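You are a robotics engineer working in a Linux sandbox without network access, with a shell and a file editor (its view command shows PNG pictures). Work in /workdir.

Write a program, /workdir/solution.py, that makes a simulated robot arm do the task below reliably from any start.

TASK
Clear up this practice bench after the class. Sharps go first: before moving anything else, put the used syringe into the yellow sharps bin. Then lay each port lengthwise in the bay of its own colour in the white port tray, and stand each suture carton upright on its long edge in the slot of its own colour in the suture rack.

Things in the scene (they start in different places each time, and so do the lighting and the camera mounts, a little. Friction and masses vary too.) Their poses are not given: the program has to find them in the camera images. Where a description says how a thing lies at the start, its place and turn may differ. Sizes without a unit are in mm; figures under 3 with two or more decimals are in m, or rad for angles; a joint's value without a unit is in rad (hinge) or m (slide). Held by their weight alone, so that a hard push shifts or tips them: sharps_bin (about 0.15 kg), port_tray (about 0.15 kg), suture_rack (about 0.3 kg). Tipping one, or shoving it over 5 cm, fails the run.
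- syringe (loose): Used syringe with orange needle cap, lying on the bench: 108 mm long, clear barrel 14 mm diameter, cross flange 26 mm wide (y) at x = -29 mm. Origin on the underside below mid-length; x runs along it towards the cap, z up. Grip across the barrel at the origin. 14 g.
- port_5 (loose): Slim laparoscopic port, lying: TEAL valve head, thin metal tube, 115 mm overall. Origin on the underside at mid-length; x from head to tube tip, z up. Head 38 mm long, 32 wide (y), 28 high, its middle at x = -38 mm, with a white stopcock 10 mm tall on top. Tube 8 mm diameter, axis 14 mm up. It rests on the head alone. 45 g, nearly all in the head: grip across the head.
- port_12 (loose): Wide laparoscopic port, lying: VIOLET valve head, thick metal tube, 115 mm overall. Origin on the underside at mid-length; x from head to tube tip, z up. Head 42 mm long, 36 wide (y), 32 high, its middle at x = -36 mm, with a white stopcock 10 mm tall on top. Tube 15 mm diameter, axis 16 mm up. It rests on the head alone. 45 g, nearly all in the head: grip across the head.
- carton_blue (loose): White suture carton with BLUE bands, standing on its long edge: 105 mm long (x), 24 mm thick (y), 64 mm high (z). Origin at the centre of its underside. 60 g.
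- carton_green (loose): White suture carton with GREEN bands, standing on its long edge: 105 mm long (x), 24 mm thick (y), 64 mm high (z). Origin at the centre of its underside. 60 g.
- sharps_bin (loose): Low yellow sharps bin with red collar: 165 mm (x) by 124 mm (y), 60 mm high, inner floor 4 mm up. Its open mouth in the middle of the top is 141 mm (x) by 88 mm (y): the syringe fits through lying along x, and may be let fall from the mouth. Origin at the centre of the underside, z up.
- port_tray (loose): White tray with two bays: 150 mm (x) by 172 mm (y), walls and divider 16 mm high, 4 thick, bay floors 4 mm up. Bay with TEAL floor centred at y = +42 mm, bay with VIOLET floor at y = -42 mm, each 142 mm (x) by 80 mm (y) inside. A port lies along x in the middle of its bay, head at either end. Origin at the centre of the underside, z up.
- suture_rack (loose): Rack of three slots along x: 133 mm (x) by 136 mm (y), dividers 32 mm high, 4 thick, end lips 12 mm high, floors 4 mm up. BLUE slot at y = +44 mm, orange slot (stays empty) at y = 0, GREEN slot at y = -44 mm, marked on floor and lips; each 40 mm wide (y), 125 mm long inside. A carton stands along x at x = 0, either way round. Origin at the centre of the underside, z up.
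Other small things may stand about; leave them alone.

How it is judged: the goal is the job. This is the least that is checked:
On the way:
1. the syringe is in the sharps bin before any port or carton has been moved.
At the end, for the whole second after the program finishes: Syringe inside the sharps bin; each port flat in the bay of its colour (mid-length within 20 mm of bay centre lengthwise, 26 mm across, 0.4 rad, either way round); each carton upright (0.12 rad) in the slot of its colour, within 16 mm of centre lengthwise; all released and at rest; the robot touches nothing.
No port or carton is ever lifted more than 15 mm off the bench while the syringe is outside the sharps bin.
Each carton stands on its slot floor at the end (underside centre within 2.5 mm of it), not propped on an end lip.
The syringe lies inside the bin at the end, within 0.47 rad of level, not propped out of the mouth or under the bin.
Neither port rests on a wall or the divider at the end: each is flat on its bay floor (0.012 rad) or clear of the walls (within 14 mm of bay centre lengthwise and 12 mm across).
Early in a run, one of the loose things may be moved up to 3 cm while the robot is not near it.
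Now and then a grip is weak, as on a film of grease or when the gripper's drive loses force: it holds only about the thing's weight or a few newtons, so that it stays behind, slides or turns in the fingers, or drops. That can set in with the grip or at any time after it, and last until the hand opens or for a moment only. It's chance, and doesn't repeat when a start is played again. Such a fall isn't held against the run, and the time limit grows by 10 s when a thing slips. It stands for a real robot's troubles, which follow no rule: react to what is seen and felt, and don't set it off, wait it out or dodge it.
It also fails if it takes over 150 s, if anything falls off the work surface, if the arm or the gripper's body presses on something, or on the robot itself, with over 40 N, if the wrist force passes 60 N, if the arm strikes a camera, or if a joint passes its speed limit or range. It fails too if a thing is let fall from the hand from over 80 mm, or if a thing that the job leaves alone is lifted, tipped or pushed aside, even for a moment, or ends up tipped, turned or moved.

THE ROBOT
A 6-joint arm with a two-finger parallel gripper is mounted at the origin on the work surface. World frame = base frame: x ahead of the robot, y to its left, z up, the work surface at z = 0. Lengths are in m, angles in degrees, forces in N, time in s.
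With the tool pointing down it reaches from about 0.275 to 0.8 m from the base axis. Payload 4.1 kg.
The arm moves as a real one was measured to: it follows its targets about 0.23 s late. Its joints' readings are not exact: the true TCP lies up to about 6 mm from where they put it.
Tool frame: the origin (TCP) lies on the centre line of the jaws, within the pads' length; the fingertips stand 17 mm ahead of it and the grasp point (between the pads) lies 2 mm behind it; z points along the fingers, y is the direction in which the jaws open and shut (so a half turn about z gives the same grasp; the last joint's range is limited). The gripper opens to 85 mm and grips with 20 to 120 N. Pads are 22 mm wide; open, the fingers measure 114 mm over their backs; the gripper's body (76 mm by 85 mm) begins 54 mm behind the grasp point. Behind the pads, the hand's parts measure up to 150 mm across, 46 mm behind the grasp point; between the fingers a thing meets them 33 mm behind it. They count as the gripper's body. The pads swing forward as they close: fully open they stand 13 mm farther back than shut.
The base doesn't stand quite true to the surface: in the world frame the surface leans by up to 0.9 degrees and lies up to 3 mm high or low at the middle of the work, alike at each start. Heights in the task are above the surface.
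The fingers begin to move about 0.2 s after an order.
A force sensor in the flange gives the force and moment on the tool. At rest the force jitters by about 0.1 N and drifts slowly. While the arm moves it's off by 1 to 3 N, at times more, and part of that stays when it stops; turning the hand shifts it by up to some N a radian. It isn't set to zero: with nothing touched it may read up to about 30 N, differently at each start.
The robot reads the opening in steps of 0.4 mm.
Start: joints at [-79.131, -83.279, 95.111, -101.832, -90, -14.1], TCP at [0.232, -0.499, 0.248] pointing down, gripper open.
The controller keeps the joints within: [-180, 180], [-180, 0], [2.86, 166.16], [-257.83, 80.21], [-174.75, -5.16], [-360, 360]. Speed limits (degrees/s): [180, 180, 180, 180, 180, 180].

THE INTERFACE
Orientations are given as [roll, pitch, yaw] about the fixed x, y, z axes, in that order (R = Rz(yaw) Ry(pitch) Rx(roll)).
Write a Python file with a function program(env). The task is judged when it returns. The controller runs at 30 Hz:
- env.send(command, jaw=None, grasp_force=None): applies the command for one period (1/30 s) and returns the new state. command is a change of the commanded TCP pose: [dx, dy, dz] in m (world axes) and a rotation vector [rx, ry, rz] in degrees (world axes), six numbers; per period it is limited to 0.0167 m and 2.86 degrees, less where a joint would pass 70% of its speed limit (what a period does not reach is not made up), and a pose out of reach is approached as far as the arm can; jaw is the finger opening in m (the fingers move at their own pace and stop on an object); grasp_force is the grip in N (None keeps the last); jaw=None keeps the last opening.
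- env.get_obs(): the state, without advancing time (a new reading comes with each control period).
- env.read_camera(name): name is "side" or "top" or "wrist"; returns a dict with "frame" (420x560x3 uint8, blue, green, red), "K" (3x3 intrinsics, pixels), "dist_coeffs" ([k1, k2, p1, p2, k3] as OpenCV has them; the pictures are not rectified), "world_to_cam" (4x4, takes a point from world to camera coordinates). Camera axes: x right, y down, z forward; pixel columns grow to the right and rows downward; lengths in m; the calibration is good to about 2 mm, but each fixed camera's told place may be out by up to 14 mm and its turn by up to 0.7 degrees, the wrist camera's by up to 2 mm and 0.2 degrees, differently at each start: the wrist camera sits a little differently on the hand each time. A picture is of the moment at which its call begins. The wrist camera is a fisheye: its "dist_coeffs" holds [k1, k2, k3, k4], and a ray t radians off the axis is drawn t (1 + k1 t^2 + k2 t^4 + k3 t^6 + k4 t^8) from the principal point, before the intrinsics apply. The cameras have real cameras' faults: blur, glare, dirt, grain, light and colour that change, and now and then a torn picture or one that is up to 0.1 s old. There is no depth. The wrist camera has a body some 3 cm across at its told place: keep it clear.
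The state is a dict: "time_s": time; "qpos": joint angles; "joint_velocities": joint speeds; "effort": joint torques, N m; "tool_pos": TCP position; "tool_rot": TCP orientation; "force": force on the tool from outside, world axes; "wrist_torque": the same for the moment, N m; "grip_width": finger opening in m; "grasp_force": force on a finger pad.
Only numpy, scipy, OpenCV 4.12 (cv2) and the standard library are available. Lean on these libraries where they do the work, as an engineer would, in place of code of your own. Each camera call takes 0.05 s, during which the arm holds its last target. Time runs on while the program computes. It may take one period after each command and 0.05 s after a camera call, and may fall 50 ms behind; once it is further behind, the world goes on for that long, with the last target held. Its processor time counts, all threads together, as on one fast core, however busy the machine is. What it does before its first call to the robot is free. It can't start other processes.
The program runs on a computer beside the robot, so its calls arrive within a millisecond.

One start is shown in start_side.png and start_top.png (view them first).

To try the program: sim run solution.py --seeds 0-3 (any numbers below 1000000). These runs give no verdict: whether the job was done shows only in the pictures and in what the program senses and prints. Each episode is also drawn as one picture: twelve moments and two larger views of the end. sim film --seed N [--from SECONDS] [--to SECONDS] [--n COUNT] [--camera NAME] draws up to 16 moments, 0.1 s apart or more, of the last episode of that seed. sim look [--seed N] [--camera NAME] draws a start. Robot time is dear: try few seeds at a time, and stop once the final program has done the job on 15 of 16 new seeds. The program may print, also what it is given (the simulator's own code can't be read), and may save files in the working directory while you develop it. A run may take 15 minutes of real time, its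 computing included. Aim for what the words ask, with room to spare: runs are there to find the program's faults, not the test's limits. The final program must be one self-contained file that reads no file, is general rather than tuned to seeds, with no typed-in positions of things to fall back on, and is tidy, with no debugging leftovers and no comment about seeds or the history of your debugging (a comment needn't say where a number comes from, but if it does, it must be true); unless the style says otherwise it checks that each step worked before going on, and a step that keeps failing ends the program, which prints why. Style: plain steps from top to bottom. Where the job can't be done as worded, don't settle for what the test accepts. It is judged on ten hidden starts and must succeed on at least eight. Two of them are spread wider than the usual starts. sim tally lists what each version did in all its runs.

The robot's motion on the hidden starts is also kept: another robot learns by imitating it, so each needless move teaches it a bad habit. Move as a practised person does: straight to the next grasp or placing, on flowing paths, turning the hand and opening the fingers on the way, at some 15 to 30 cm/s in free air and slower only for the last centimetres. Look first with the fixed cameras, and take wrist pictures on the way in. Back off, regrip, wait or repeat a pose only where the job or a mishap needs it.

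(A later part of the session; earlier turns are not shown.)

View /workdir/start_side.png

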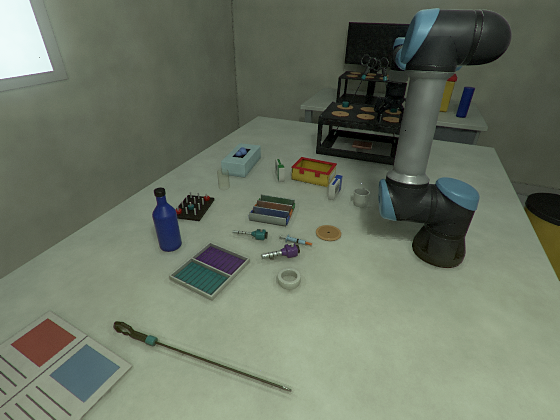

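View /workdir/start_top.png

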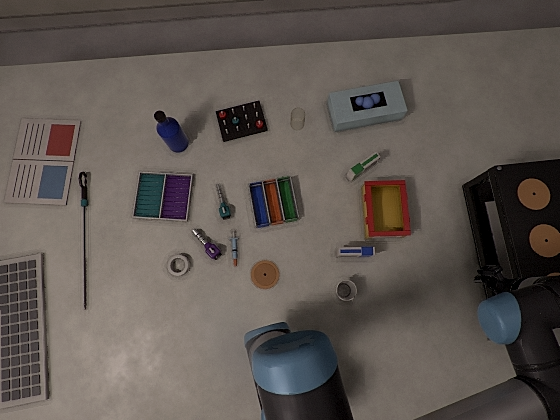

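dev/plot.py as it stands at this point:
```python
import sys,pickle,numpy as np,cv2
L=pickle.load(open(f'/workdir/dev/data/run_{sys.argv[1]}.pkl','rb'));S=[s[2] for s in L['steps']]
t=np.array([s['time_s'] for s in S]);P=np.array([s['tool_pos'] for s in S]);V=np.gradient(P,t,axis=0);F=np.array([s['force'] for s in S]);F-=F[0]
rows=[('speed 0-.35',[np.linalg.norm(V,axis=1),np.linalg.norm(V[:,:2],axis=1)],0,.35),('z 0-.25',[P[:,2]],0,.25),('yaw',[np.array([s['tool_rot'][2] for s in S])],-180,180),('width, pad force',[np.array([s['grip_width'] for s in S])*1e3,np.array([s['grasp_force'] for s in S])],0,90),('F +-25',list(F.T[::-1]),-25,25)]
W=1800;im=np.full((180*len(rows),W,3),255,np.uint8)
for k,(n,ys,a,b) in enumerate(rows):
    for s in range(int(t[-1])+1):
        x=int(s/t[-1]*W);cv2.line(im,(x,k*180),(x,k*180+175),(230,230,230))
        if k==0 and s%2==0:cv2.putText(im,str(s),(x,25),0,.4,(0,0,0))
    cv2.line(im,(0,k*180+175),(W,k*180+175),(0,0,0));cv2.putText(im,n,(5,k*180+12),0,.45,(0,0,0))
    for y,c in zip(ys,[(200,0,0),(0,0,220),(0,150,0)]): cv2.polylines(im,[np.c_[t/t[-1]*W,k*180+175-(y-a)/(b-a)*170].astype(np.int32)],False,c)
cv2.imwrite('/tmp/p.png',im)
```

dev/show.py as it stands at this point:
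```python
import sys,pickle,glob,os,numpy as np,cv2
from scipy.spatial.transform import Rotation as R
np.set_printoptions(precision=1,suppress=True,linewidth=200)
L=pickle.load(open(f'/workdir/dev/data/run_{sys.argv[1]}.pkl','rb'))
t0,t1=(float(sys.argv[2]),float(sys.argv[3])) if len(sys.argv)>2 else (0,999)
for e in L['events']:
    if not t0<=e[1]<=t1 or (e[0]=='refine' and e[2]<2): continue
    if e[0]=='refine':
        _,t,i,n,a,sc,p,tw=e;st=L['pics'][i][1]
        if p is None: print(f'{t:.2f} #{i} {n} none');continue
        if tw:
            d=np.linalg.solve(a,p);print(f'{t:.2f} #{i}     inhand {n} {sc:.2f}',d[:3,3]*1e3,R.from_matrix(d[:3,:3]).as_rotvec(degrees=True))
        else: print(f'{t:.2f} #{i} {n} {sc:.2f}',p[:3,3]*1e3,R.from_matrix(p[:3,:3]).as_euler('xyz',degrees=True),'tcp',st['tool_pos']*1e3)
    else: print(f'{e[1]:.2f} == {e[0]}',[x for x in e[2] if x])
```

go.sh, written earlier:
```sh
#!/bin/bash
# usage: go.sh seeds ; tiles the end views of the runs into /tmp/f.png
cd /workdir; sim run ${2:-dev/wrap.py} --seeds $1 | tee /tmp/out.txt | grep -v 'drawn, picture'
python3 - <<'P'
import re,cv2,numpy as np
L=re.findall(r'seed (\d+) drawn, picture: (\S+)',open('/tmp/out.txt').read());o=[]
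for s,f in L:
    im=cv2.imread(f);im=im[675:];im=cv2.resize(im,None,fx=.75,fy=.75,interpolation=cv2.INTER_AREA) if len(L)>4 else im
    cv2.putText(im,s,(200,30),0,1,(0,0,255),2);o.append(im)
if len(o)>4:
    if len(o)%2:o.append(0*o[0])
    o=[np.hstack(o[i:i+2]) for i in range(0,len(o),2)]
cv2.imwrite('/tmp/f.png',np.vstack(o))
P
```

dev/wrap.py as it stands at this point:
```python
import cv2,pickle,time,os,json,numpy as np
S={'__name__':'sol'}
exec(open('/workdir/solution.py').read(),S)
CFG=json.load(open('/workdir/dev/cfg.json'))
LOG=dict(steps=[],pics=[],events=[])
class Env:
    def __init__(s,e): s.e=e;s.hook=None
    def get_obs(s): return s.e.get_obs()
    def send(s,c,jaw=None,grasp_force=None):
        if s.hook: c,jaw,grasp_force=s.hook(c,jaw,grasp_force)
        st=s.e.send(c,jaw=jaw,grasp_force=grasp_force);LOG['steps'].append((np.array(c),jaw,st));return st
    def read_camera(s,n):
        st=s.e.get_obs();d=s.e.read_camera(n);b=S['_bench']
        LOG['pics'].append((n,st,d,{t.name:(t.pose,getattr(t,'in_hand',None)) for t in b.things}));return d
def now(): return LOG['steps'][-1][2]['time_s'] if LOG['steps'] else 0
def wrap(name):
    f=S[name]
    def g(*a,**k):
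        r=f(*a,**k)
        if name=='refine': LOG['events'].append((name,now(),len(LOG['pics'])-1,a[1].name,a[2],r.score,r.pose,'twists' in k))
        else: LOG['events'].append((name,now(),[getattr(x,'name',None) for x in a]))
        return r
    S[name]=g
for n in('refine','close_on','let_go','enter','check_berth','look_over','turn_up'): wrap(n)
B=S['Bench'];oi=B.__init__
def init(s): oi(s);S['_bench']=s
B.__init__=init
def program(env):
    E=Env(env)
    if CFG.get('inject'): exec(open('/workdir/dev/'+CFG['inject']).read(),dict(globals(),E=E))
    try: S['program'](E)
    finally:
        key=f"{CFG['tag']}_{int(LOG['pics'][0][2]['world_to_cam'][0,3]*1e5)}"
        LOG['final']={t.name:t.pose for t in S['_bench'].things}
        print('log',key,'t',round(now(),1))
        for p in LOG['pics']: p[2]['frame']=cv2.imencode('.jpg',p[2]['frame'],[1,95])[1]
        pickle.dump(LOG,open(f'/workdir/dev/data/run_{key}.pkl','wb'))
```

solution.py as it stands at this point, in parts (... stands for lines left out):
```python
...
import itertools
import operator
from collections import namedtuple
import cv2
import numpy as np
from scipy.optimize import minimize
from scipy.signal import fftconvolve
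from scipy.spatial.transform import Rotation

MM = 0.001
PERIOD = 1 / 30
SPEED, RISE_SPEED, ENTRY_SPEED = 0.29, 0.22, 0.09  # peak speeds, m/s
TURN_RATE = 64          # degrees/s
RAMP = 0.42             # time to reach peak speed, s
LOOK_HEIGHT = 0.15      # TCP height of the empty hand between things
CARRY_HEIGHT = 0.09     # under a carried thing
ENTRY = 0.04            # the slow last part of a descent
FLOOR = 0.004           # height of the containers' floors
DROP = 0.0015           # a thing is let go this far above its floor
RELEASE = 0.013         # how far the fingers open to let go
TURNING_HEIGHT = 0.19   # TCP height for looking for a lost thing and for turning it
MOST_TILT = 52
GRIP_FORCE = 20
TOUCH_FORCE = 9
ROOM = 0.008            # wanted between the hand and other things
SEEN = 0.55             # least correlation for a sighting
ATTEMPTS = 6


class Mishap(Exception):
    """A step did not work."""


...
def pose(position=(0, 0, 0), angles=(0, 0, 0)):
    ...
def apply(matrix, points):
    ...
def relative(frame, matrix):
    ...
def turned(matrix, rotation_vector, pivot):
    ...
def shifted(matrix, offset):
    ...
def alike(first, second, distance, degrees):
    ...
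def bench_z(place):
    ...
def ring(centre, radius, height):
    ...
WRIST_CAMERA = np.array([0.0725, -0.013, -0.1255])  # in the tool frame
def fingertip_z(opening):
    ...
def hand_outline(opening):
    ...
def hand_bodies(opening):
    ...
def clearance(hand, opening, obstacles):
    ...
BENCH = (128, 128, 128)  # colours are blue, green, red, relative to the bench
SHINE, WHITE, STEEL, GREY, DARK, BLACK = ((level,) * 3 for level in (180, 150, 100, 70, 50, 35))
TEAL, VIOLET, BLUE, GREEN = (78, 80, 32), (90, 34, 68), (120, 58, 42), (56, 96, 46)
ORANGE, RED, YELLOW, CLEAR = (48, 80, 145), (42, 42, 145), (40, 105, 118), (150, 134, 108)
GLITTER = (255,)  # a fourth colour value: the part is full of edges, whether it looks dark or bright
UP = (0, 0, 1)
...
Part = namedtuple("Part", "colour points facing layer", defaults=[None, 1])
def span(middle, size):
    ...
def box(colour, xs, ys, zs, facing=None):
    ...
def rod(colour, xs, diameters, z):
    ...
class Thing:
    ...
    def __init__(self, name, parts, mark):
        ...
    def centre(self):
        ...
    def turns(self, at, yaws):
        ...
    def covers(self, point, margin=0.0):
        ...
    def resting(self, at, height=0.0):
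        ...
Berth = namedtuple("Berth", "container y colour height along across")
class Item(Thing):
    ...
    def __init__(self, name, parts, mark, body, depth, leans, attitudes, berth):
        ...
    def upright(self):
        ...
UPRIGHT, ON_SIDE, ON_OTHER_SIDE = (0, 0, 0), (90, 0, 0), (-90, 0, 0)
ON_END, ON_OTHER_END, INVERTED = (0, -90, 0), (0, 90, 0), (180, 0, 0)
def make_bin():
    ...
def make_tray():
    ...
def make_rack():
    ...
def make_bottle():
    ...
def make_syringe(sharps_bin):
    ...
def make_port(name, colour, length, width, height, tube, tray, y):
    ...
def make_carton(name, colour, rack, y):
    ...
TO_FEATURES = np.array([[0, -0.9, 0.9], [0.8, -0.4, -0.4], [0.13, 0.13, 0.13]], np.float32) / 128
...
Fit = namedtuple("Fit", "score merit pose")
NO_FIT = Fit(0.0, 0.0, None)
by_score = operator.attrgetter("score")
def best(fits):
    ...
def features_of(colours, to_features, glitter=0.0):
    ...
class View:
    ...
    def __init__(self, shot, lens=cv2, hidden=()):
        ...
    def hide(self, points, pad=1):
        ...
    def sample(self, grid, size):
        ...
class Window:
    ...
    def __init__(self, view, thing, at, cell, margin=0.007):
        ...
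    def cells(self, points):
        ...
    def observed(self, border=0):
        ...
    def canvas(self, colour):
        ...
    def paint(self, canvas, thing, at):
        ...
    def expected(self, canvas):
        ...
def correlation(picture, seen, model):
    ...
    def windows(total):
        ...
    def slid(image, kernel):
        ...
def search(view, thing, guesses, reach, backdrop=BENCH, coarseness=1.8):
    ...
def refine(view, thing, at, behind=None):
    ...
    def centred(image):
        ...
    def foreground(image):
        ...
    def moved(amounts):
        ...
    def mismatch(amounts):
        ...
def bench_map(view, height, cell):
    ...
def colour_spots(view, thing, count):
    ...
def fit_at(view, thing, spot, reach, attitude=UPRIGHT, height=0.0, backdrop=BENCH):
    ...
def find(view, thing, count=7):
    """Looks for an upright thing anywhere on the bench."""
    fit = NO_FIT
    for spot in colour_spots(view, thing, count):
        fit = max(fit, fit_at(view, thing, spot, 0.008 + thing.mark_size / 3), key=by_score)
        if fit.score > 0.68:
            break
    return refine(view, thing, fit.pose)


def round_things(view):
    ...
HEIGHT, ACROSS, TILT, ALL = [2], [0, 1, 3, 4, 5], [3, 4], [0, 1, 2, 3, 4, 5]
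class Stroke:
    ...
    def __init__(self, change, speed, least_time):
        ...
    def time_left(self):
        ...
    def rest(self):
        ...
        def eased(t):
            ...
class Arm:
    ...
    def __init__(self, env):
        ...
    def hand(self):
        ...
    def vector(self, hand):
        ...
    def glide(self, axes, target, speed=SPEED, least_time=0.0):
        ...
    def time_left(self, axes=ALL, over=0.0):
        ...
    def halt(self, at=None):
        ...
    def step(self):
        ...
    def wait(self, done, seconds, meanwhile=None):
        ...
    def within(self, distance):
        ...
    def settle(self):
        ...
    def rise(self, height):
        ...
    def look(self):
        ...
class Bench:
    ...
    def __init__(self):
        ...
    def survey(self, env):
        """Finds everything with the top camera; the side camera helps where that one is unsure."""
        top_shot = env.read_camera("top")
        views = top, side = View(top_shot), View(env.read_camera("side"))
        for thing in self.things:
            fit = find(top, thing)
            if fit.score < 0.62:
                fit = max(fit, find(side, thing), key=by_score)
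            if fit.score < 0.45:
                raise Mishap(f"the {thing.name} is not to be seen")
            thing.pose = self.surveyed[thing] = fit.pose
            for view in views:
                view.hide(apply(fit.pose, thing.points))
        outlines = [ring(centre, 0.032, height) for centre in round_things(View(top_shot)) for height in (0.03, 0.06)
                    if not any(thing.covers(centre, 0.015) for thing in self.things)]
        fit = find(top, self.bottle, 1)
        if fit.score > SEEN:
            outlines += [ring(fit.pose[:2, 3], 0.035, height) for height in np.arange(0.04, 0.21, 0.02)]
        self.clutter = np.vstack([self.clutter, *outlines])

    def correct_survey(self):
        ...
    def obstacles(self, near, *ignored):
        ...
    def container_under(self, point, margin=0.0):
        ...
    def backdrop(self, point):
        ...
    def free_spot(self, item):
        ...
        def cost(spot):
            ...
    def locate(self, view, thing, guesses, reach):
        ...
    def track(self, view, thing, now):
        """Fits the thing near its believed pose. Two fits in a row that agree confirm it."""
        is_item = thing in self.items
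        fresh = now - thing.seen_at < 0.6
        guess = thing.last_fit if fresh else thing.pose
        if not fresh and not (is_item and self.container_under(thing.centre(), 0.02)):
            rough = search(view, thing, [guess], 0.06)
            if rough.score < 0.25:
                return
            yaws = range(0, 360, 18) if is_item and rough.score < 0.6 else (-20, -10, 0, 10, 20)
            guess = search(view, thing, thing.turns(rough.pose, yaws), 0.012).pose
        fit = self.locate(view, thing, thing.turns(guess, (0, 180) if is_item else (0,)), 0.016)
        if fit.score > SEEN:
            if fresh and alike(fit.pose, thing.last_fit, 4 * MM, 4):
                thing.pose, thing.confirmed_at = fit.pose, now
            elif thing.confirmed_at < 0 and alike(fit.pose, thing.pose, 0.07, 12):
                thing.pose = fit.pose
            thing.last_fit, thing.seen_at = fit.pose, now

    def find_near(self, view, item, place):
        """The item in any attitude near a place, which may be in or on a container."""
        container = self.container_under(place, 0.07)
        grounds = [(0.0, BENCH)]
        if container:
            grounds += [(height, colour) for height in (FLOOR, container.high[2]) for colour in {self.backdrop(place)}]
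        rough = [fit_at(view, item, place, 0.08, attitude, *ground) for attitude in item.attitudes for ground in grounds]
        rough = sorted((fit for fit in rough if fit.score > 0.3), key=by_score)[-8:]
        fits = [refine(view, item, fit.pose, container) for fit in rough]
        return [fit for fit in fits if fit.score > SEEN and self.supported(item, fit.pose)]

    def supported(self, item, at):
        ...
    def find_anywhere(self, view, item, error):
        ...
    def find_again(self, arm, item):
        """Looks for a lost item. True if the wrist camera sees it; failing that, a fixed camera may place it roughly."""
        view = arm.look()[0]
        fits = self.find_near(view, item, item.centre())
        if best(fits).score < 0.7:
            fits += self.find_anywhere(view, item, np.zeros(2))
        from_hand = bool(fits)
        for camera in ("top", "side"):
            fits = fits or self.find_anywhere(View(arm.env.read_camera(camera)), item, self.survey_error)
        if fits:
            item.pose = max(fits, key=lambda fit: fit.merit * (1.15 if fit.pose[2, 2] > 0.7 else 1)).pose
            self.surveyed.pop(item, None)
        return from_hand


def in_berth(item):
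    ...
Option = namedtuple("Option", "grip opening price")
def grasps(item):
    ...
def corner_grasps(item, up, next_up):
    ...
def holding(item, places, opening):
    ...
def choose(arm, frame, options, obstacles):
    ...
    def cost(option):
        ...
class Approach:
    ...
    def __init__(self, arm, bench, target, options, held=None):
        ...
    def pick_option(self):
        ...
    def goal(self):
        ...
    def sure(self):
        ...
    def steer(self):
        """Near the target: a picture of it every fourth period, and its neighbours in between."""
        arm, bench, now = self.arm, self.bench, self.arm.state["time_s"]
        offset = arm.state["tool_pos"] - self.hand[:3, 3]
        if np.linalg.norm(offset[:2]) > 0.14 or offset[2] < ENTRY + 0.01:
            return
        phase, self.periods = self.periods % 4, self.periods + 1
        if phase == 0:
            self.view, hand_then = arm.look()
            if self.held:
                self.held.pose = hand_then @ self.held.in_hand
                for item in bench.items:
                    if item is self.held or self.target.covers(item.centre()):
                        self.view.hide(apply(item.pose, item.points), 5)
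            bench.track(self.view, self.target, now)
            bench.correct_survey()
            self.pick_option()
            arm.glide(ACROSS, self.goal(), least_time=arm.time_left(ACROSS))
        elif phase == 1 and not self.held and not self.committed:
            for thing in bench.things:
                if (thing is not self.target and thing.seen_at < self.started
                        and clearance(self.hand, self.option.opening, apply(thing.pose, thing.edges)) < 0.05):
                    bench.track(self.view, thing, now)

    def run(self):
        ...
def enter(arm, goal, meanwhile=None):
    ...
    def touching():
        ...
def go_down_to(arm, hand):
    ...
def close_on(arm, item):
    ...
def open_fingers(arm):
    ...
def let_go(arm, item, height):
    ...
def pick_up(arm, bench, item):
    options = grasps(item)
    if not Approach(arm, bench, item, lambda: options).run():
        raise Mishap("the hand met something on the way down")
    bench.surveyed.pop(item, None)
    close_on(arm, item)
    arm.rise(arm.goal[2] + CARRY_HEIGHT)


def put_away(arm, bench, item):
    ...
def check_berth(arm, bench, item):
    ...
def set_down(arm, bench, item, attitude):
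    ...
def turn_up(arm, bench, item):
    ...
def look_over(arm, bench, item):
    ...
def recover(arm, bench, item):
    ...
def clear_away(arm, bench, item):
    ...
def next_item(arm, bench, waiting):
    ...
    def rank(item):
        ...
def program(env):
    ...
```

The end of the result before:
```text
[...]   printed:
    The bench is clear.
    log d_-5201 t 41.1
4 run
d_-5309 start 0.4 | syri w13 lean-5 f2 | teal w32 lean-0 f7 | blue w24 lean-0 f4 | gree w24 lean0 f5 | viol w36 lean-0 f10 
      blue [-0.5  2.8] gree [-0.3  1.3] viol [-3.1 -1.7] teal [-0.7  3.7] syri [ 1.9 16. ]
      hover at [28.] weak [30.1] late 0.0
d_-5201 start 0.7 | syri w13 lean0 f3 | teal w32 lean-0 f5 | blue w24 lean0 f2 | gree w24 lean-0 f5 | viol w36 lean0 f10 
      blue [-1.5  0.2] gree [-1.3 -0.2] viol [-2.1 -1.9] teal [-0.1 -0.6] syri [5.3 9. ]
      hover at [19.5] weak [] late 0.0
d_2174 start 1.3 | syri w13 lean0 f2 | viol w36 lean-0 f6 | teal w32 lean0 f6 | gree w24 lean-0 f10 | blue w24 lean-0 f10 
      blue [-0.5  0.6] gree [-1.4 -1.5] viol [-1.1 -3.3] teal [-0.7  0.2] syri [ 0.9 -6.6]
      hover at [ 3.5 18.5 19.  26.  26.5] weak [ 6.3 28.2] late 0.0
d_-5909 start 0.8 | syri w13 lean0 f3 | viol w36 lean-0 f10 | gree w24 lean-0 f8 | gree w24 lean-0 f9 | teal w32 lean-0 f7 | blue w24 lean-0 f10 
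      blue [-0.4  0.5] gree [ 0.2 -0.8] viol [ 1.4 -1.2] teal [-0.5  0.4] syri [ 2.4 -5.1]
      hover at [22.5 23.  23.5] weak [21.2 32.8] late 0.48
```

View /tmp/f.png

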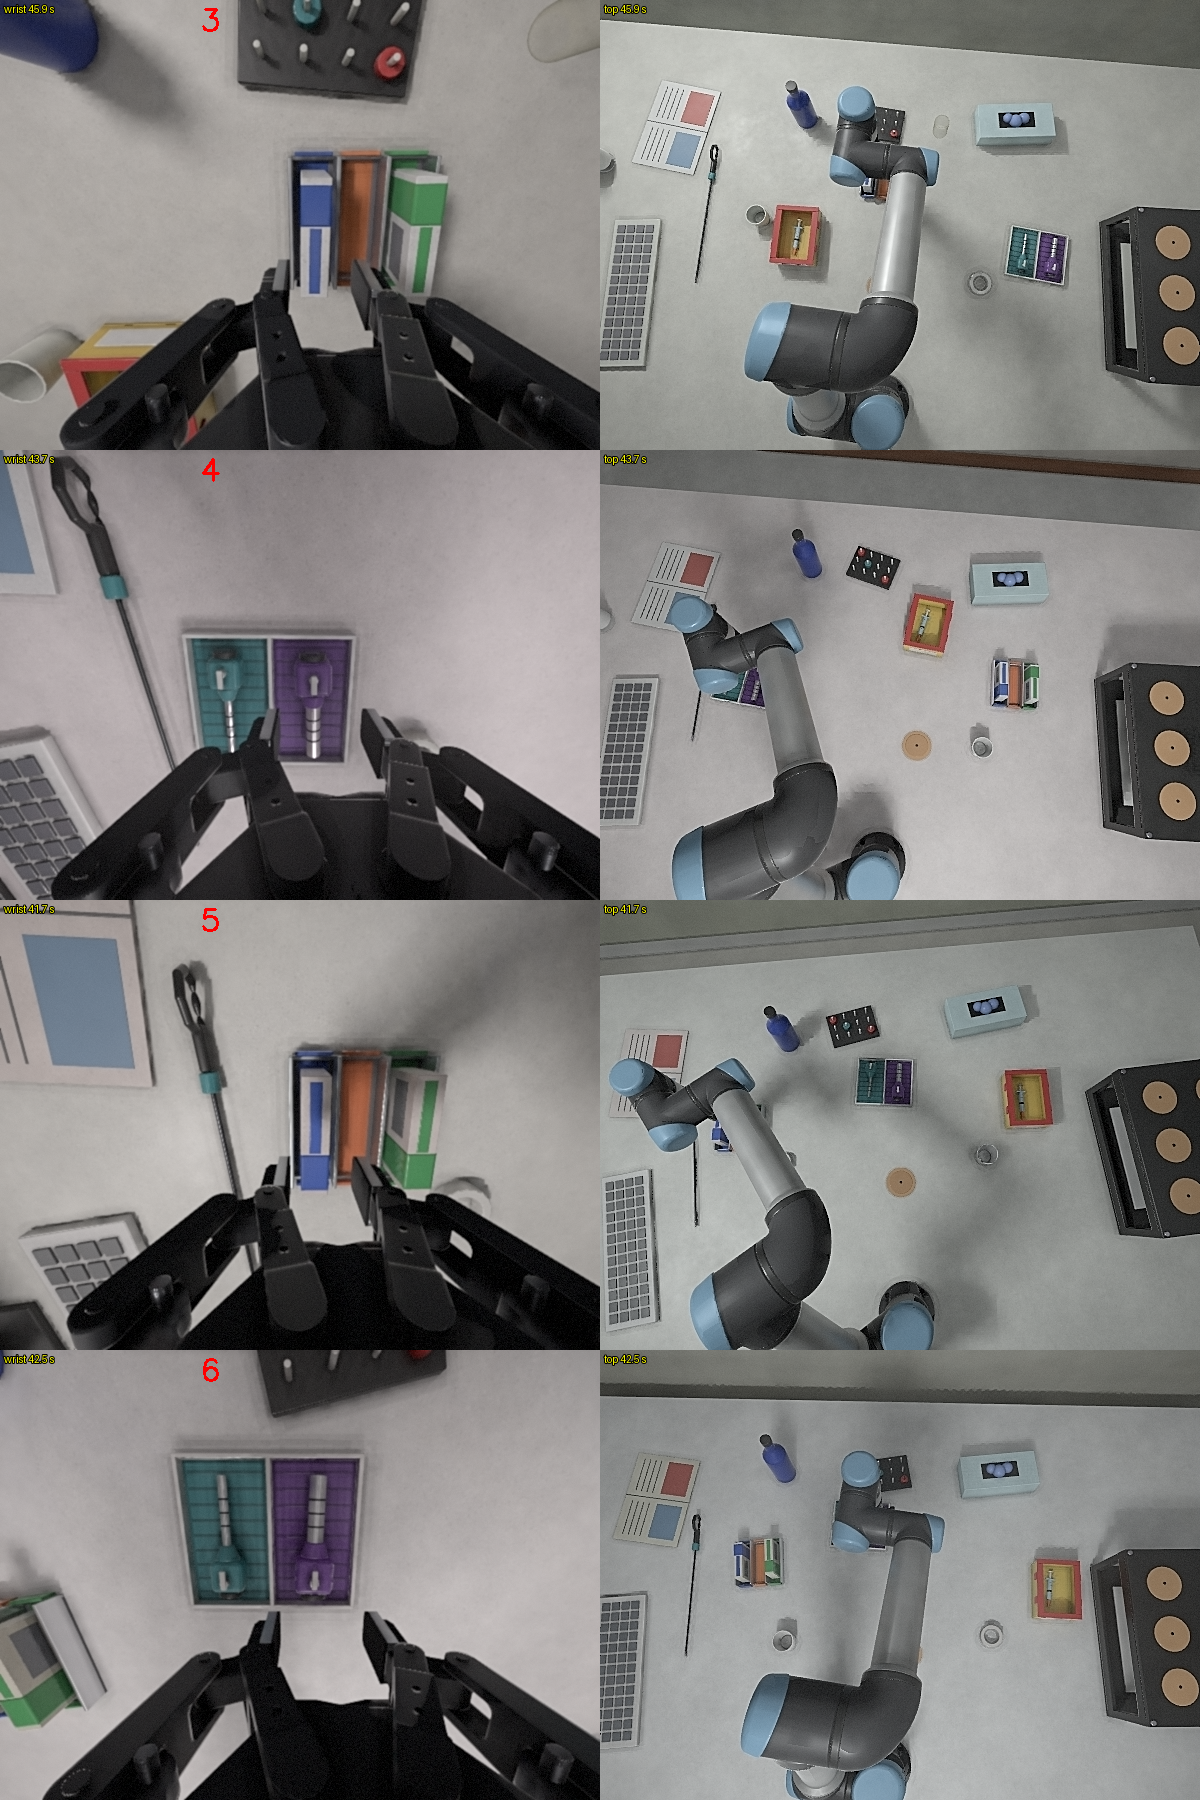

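```bash
cd /workdir; for k in d_2174 d_-5909; do python3 dev/plot.py $k; cp /tmp/p.png /tmp/p$k.png; done; python3 -c "
import cv2,numpy as np
cv2.imwrite('/tmp/p.png',np.vstack([cv2.imread(f'/tmp/p{k}.png') for k in('d_2174','d_-5909')]))"; python3 dev/show.py d_2174 2.5 4.5;python3 dev/show.py d_2174 17 20;python3 dev/show.py d_2174 24.5 27.5; echo; python3 dev/show.py d_-5309 26.5 29; echo; python3 dev/show.py d_-5201 18 20.5
```

View /tmp/p.png

```text
2.67 #2 syringe none
2.76 #2 green carton 0.38 [ 529.8 -243.9    6.1] [   0.     0.  -112.2] tcp [ 437.5 -308.9  182.3]
2.86 #3 syringe none
2.94 #3 green carton 0.55 [ 493.2 -208.9    6.1] [  0.    0.  155.7] tcp [ 472.2 -276.1  171.3]
3.04 #4 syringe 0.66 [ 536.2 -219.8    6.8] [ 0.   0.  82.9] tcp [ 500.8 -248.9  162. ]
3.12 #4 green carton 0.45 [ 458.1 -190.5    6.1] [  0.   0. -25.] tcp [ 500.8 -248.9  162. ]
3.23 #5 syringe 0.64 [ 536.5 -220.2    6.8] [ 0.   0.  82.7] tcp [ 521.1 -229.4  154.8]
3.41 #6 syringe 0.67 [ 536.1 -220.8    6.8] [ 0.  0. 83.] tcp [ 530.9 -220.8  151.2]
3.59 #7 syringe 0.73 [ 536.  -221.2    6.8] [ 0.   0.  82.8] tcp [ 534.8 -219.8  149.1]
3.77 #8 syringe 0.74 [ 536.  -221.     6.8] [ 0.   0.  82.8] tcp [ 536.  -220.4  141.1]
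3.96 #9 syringe 0.74 [ 536.1 -220.9    6.8] [ 0.   0.  82.8] tcp [ 536.3 -221.   122.3]
4.14 #10 syringe 0.72 [ 536.1 -220.7    6.8] [ 0.   0.  82.6] tcp [ 536.3 -221.3   97.8]
4.33 #11 syringe 0.71 [ 536.3 -221.     6.8] [ 0.   0.  83.1] tcp [ 536.1 -221.3   76.9]
17.01 == let_go ['violet port']
17.01 #32 violet port 0.78 [654.3 -40.9  12.6] [ 0.   0.  -8.9] tcp [621.1 -36.1  81.9]
17.01 == check_berth ['violet port']
17.66 #33 teal port 0.45 [607.6 134.9   7.6] [ 0.  0. -7.] tcp [608.6  15.4 148.7]
17.74 #33 port tray 0.85 [662.7   2.2   8.6] [ 0.   0.  -7.8] tcp [608.6  15.4 148.7]
17.84 #34 teal port 0.54 [563.9 171.5   7.6] [  0.    0.  112.4] tcp [598.   58.1 149.8]
18.02 #35 teal port 0.52 [561.3 181.3   7.6] [  0.   0. 114.] tcp [588.4  95.9 150. ]
18.21 #36 teal port 0.71 [533.5 170.6   7.6] [  0.    0.  155.6] tcp [580.9 124.6 150. ]
18.39 #37 teal port 0.74 [535.6 165.    7.6] [  0.    0.  155.7] tcp [577. 139. 150.]
18.57 #38 teal port 0.76 [533.9 167.    7.6] [  0.    0.  155.8] tcp [573.5 146.7 150. ]
18.76 #39 teal port 0.75 [534.8 165.5   7.6] [  0.    0.  155.9] tcp [570.8 150.2 150. ]
18.94 #40 teal port 0.76 [534.9 165.4   7.6] [  0.    0.  155.3] tcp [570.  150.4 149. ]
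19.12 #41 teal port 0.76 [535.2 165.8   7.6] [  0.    0.  155.4] tcp [569.8 150.4 140.8]
19.31 #42 teal port 0.75 [535.2 165.7   7.6] [  0.    0.  155.3] tcp [570.1 149.8 122.1]
19.49 #43 teal port 0.74 [534.2 166.    7.6] [  0.    0.  155.3] tcp [570.2 149.6  99.1]
25.31 #50 green carton none
25.49 #51 green carton 0.41 [ 484.9 -139.9    6.1] [  0.    0.  -77.5] tcp [ 541.3 -106.4  150.3]
25.68 #52 green carton none
25.86 #53 green carton 0.82 [ 468.2 -165.3    6.1] [   0.    0. -101.] tcp [ 494.7 -146.6  150.2]
26.04 #54 green carton 0.88 [ 468.  -165.3    6.1] [   0.     0.  -100.7] tcp [ 478.9 -160.1  150.1]
26.23 #55 green carton 0.90 [ 467.6 -165.3    6.1] [   0.    0. -101.] tcp [ 471.4 -164.9  150.1]
26.41 #56 green carton 0.91 [ 467.8 -165.4    6.1] [   0.     0.  -100.5] tcp [ 468.9 -165.3  148.8]
26.59 #57 green carton 0.91 [ 467.4 -165.4    6.1] [   0.     0.  -100.3] tcp [ 468.1 -165.4  139.9]
26.77 #58 green carton 0.89 [ 467.4 -165.3    6.1] [   0.     0.  -100.3] tcp [ 468.  -165.5  122.5]

27.61 #49 green carton 0.81 [434.4 -10.4   5.5] [  0.    0.  -43.4] tcp [448.2 -40.5 150.2]
27.79 #50 green carton 0.84 [434.9 -11.4   5.5] [  0.    0.  -43.7] tcp [439.9 -14.4 150.1]
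27.98 #51 green carton 0.87 [435.1 -11.3   5.5] [  0.    0.  -43.6] tcp [435.9  -6.9 150.1]
28.16 #52 green carton 0.87 [434.9 -11.2   5.5] [  0.    0.  -43.6] tcp [435.   -9.5 148.8]
28.34 #53 green carton 0.86 [435.  -11.5   5.5] [  0.    0.  -43.5] tcp [435.1 -10.9 140. ]
28.52 #54 green carton 0.86 [434.9 -11.6   5.5] [  0.    0.  -43.3] tcp [435.3 -11.3 122.5]

18.42 #28 blue carton none
18.50 #28 suture rack 0.59 [559.4 384.7   7.5] [0.  0.  6.4] tcp [633.6 149.1 146.2]
18.78 #30 blue carton none
18.97 #31 blue carton 0.90 [525.2 231.6   6.8] [ 0.   0.  -4.6] tcp [550.3 219.6 150.2]
19.15 #32 blue carton 0.92 [526.2 231.6   6.8] [ 0.   0.  -5.1] tcp [534.1 232.8 150.1]
19.33 #33 blue carton 0.91 [526.2 231.8   6.8] [ 0.   0.  -5.4] tcp [528.  235.6 150.1]
19.52 #34 blue carton 0.92 [526.2 231.6   6.8] [ 0.   0.  -5.3] tcp [526.4 233.2 148.8]
19.70 #35 blue carton 0.91 [526.5 231.6   6.8] [ 0.   0.  -5.6] tcp [526.4 232.1 140. ]
19.88 #36 blue carton 0.92 [526.6 231.7   6.8] [ 0.  0. -5.] tcp [526.4 231.8 122.6]
```

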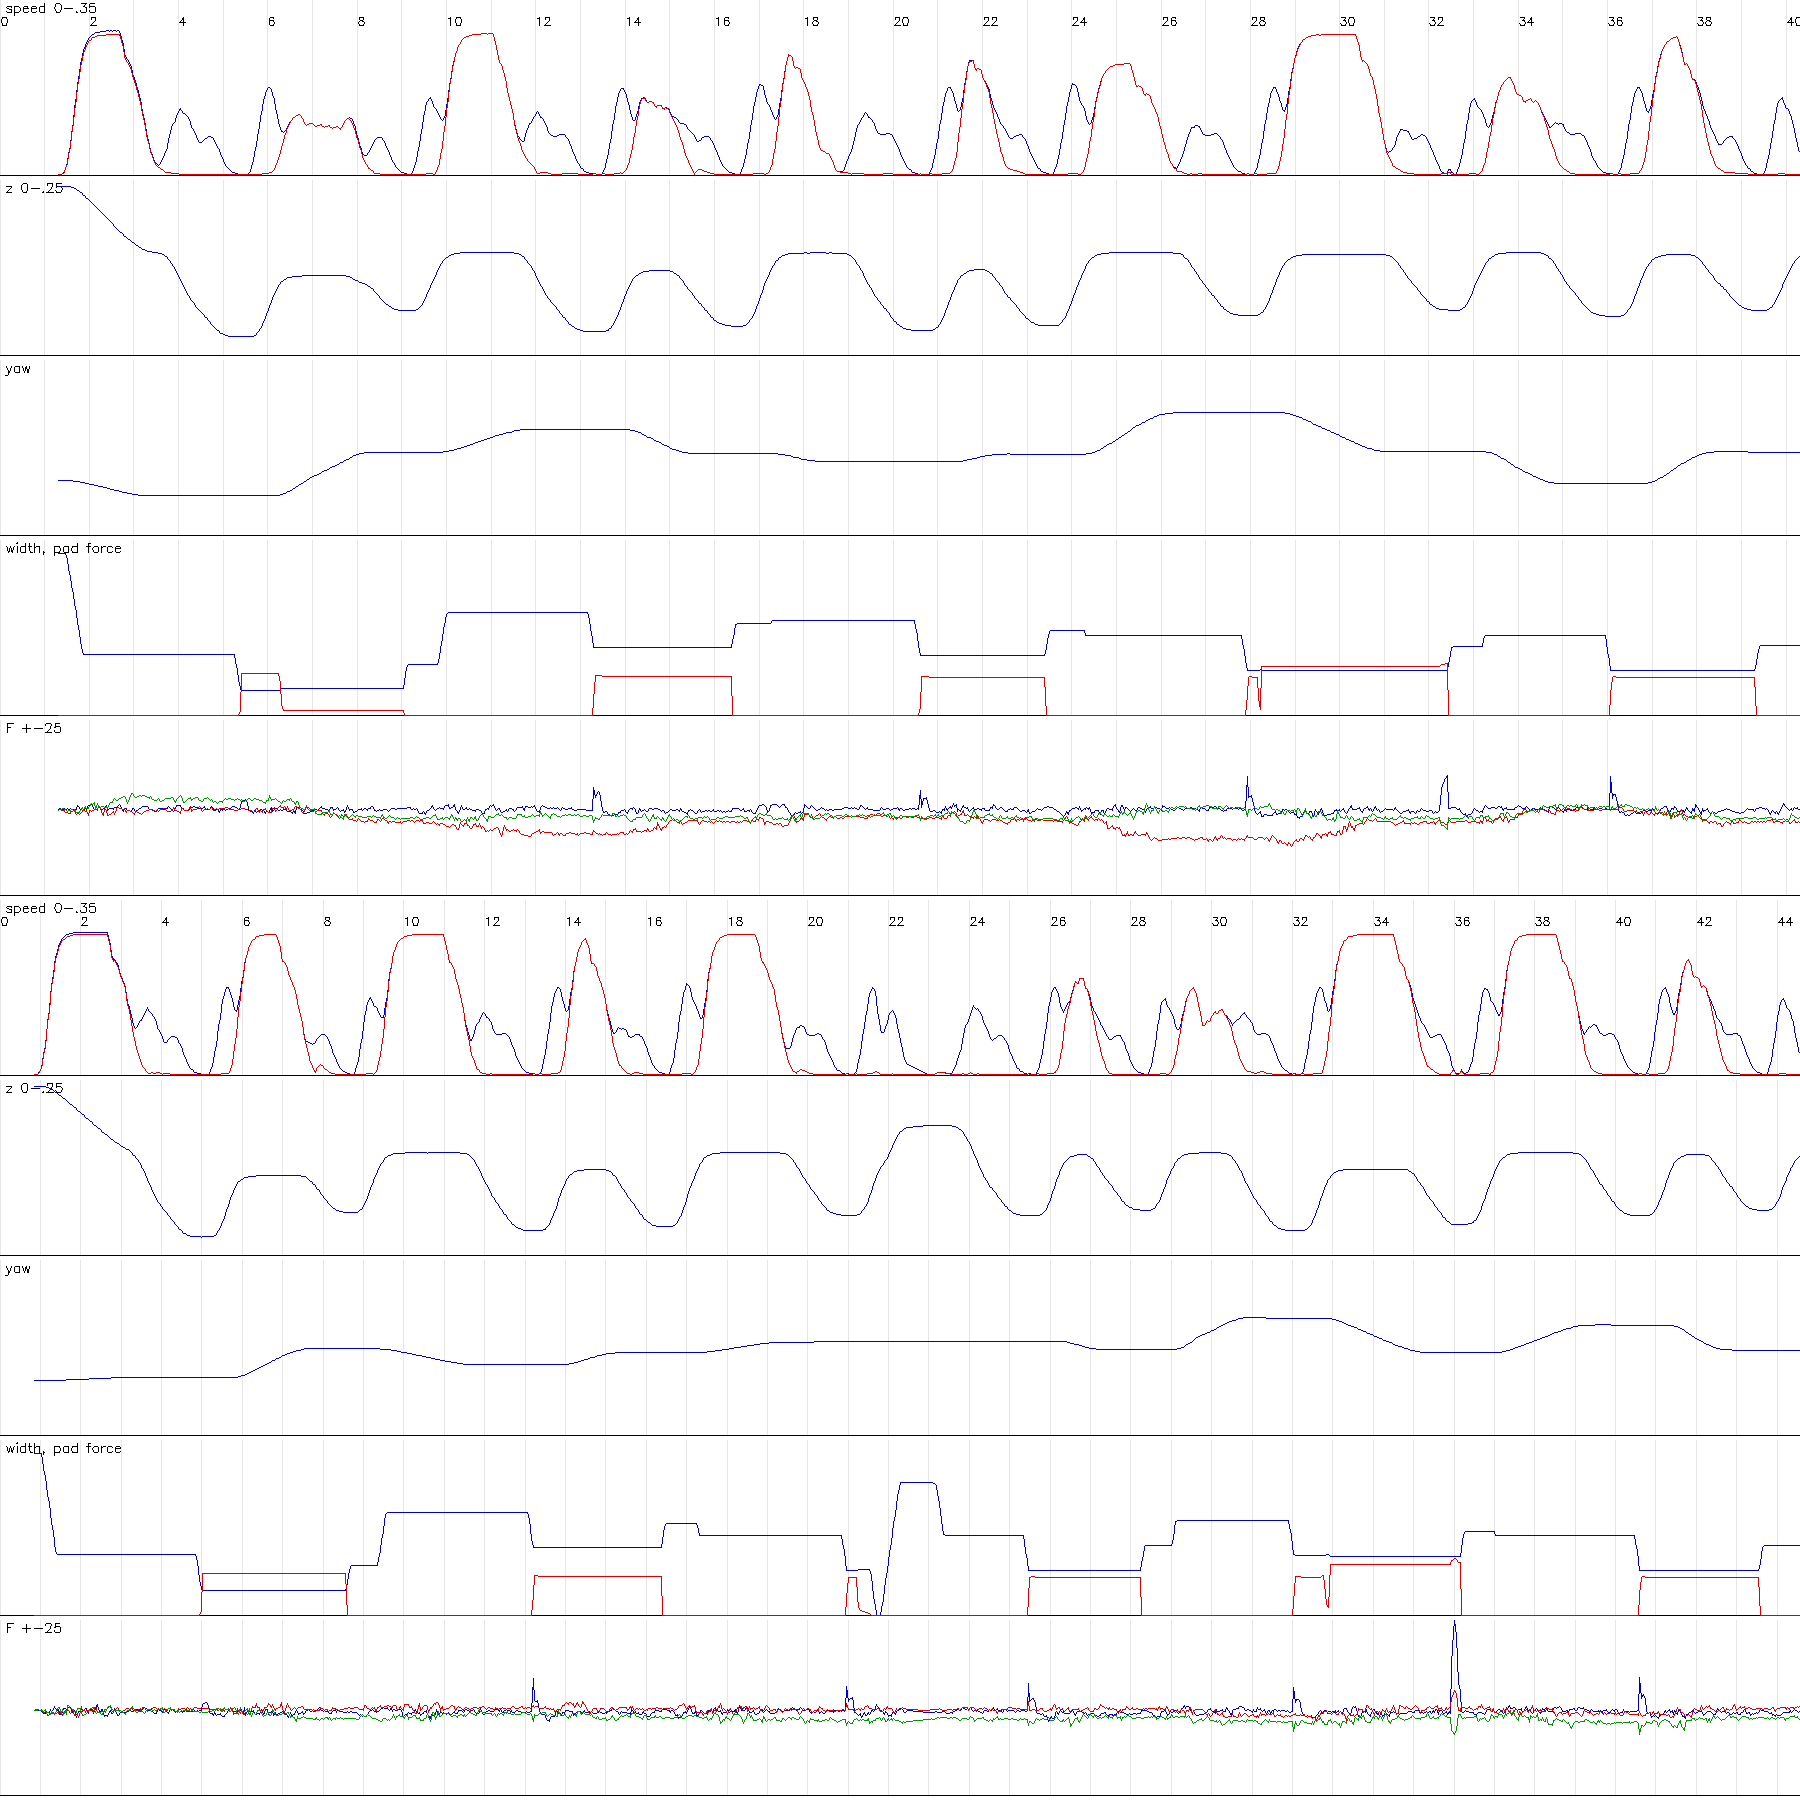

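```bash
cd /workdir; python3 - <<'E'
exec(open('dev/ed.py').read())
between("        if fit.score > SEEN:\n            if fresh and alike","    def find_near",'''        if fit.score < SEEN:
            return
        as_believed = any(alike(fit.pose, at, 0.07, 15) for at in thing.turns(thing.pose, (0, 180)))
        if as_believed or fit.score > SURE:
            agreed = fresh and alike(fit.pose, thing.last_fit, 4 * MM, 4)
            if agreed or (as_believed and thing.confirmed_at < 0):
                thing.pose = fit.pose
            if agreed:
                thing.confirmed_at = now
            thing.last_fit, thing.seen_at = fit.pose, now

''')
rep("SEEN = 0.55             # least correlation for a sighting\n","SEEN, SURE = 0.55, 0.68  # least correlations for an expected and for an unexpected sighting\n")
rep("        if fit.score > 0.68:","        if fit.score > SURE:")
rep("if best(fits).score < 0.7:","if best(fits).score < SURE:")
save()
s=open('dev/wrap.py').read()
s=s.replace("        print('log'","        LOG['clutter']=S['_bench'].clutter+(*S['_bench'].survey_error,0)\n        print('log'")
s=s.replace("'look_over','turn_up')","'look_over','turn_up','set_down')")
open('dev/wrap.py','w').write(s)
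E
cat > dev/inj2.py <<'E'
S['CARRY_HEIGHT']=0.074
f=S['put_away'];todo=dict(CFG['drops']);st=dict(n=None)
def g(arm,bench,item):
    if item.name in todo:
        frac=todo.pop(item.name);a=arm.state['tool_pos'][:2].copy();b=item.berth.container.centre()[:2];st['n']=0
        def hook(c,jaw,force):
            if st['n'] or np.linalg.norm(arm.sent[:2]-a)>frac*np.linalg.norm(b-a):
                st['n']+=1
                if st['n']==1: print('drop',item.name,round(now(),1));st['w']=arm.state['grip_width']+.004
                if st['n']<8: return c,st['w'],force
                E.hook=None
            return c,jaw,force
        E.hook=hook
    f(arm,bench,item)
S['put_away']=g
E
echo '{"tag":"e","inject":"inj2.py","drops":{"syringe":0.15,"violet port":0.2,"teal port":0.3,"blue carton":0.2,"green carton":0.3}}' > dev/cfg.json; dev/go.sh 7-8
```

View /tmp/f.png

```text
seed 7: ran (54.43 s, 0.72 s of it while the program computed)
  peaks (forces smoothed over 0.04 s; joint_speed as a share of its limit): {'wrist_N': 2.64, 'joint_speed': 0.42}
  printed:
    drop syringe 6.0
    6.5 s, syringe: it slipped out of the fingers.
    15.2 s, syringe: the wrist camera does not find the sharps bin.
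    22.6 s, syringe: it slipped out of the fingers.
    30.7 s, syringe: the wrist camera does not find the sharps bin.
    41.9 s, syringe: the wrist camera does not find the sharps bin.
    53.1 s, syringe: the wrist camera does not find the sharps bin.
    Stopped: the syringe could not be put away in 6 attempts.
    log e_-6488 t 53.1
seed 8: ran (58.8 s, 0.53 s of it while the program computed)
  peaks (forces smoothed over 0.04 s; joint_speed as a share of its limit): {'wrist_N': 3.17, 'joint_speed': 0.36}
  printed:
    drop syringe 5.7
    6.2 s, syringe: it slipped out of the fingers.
    14.2 s, syringe: the wrist camera does not find the sharps bin.
    25.0 s, syringe: the wrist camera does not find the sharps bin.
    35.9 s, syringe: the wrist camera does not find the sharps bin.
    46.7 s, syringe: the wrist camera does not find the sharps bin.
    57.5 s, syringe: the wrist camera does not find the sharps bin.
    Stopped: the syringe could not be put away in 6 attempts.
    log e_359 t 57.5
2 run
```

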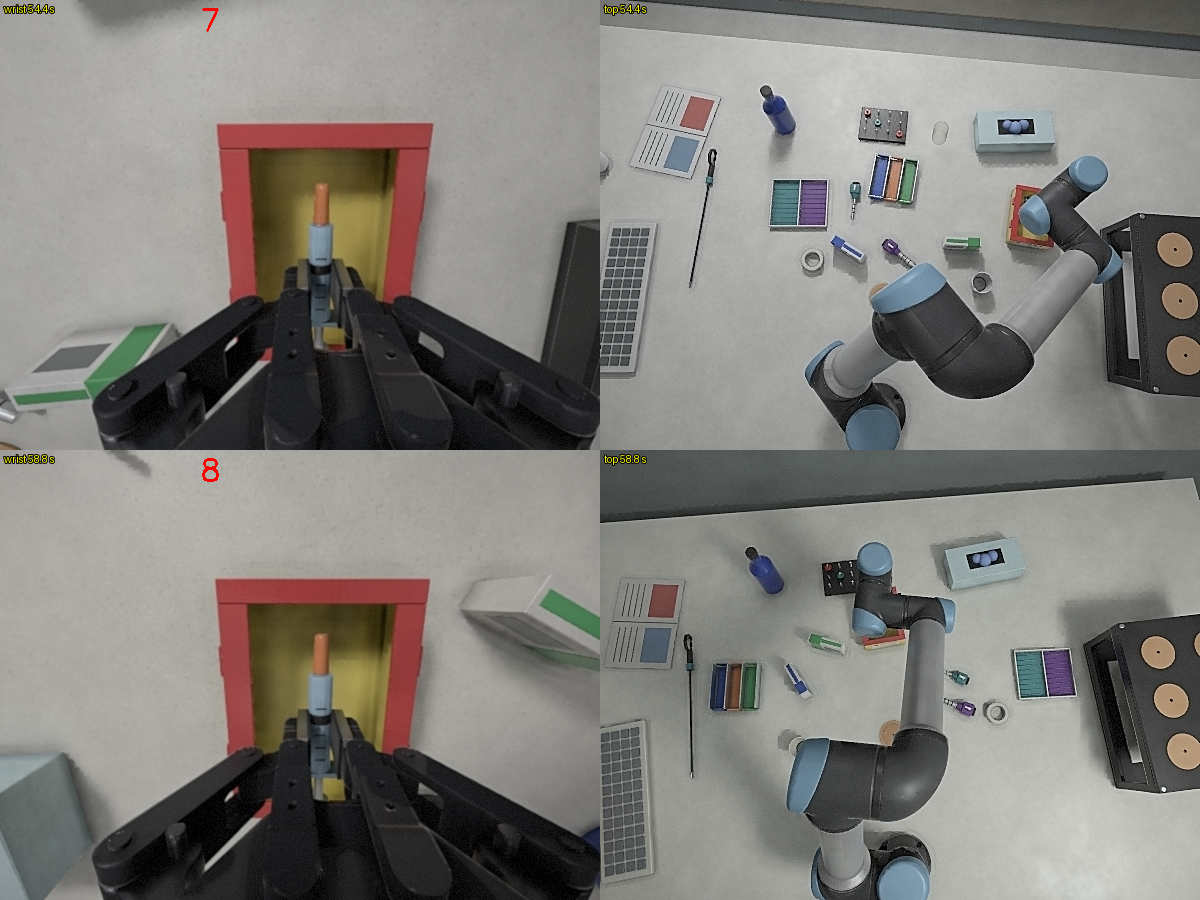

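```bash
cd /workdir; python3 - <<'E'
exec(open('dev/ed.py').read())
rep("or offset[2] < ENTRY + 0.01:","or (self.committed and offset[2] < ENTRY + 0.005):")
save()
E
dev/go.sh 7-8
```

View /tmp/f.png

```text
seed 7: stopped at 170.01 s: out of time (170.01 s, 14.57 s of it while the program computed)
  peaks (forces smoothed over 0.04 s; joint_speed as a share of its limit): {'wrist_N': 53.06, 'joint_speed': 0.54}
  printed:
    drop syringe 5.6
    6.2 s, syringe: it slipped out of the fingers.
    drop violet port 18.7
    19.2 s, violet port: it slipped out of the fingers.
    drop teal port 53.2
    53.7 s, teal port: it slipped out of the fingers.
    77.8 s, teal port: it is still not upright.
    93.7 s, teal port: the fingers closed to 38 mm instead of 32.
    drop blue carton 106.6
    107.1 s, blue carton: it slipped out of the fingers.
    122.7 s, blue carton: the hand met something on the way down.
    130.0 s, blue carton: the fingers closed to 58 mm instead of 64.
    136.1 s, blue carton: the hand met something on the way down.
    drop green carton 162.1
    162.6 s, green carton: it slipped out of the fingers.
    log e_-6488 t 170.0
seed 8: stopped at 150.01 s: out of time (150.01 s, 7.58 s of it while the program computed)
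  peaks (forces smoothed over 0.04 s; joint_speed as a share of its limit): {'wrist_N': 24.92, 'joint_speed': 0.57}
  printed:
    drop syringe 5.6
    6.1 s, syringe: it slipped out of the fingers.
    drop teal port 17.9
    18.4 s, teal port: it slipped out of the fingers.
    42.1 s, teal port: it is still not upright.
    63.7 s, teal port: it is still not upright.
    drop violet port 96.4
    97.0 s, violet port: it slipped out of the fingers.
    102.1 s, violet port: the hand met something on the way down.
    107.8 s, violet port: the hand met something on the way down.
    113.2 s, violet port: the hand met something on the way down.
    137.7 s, violet port: it is still not upright.
    log e_359 t 150.0
2 run
```

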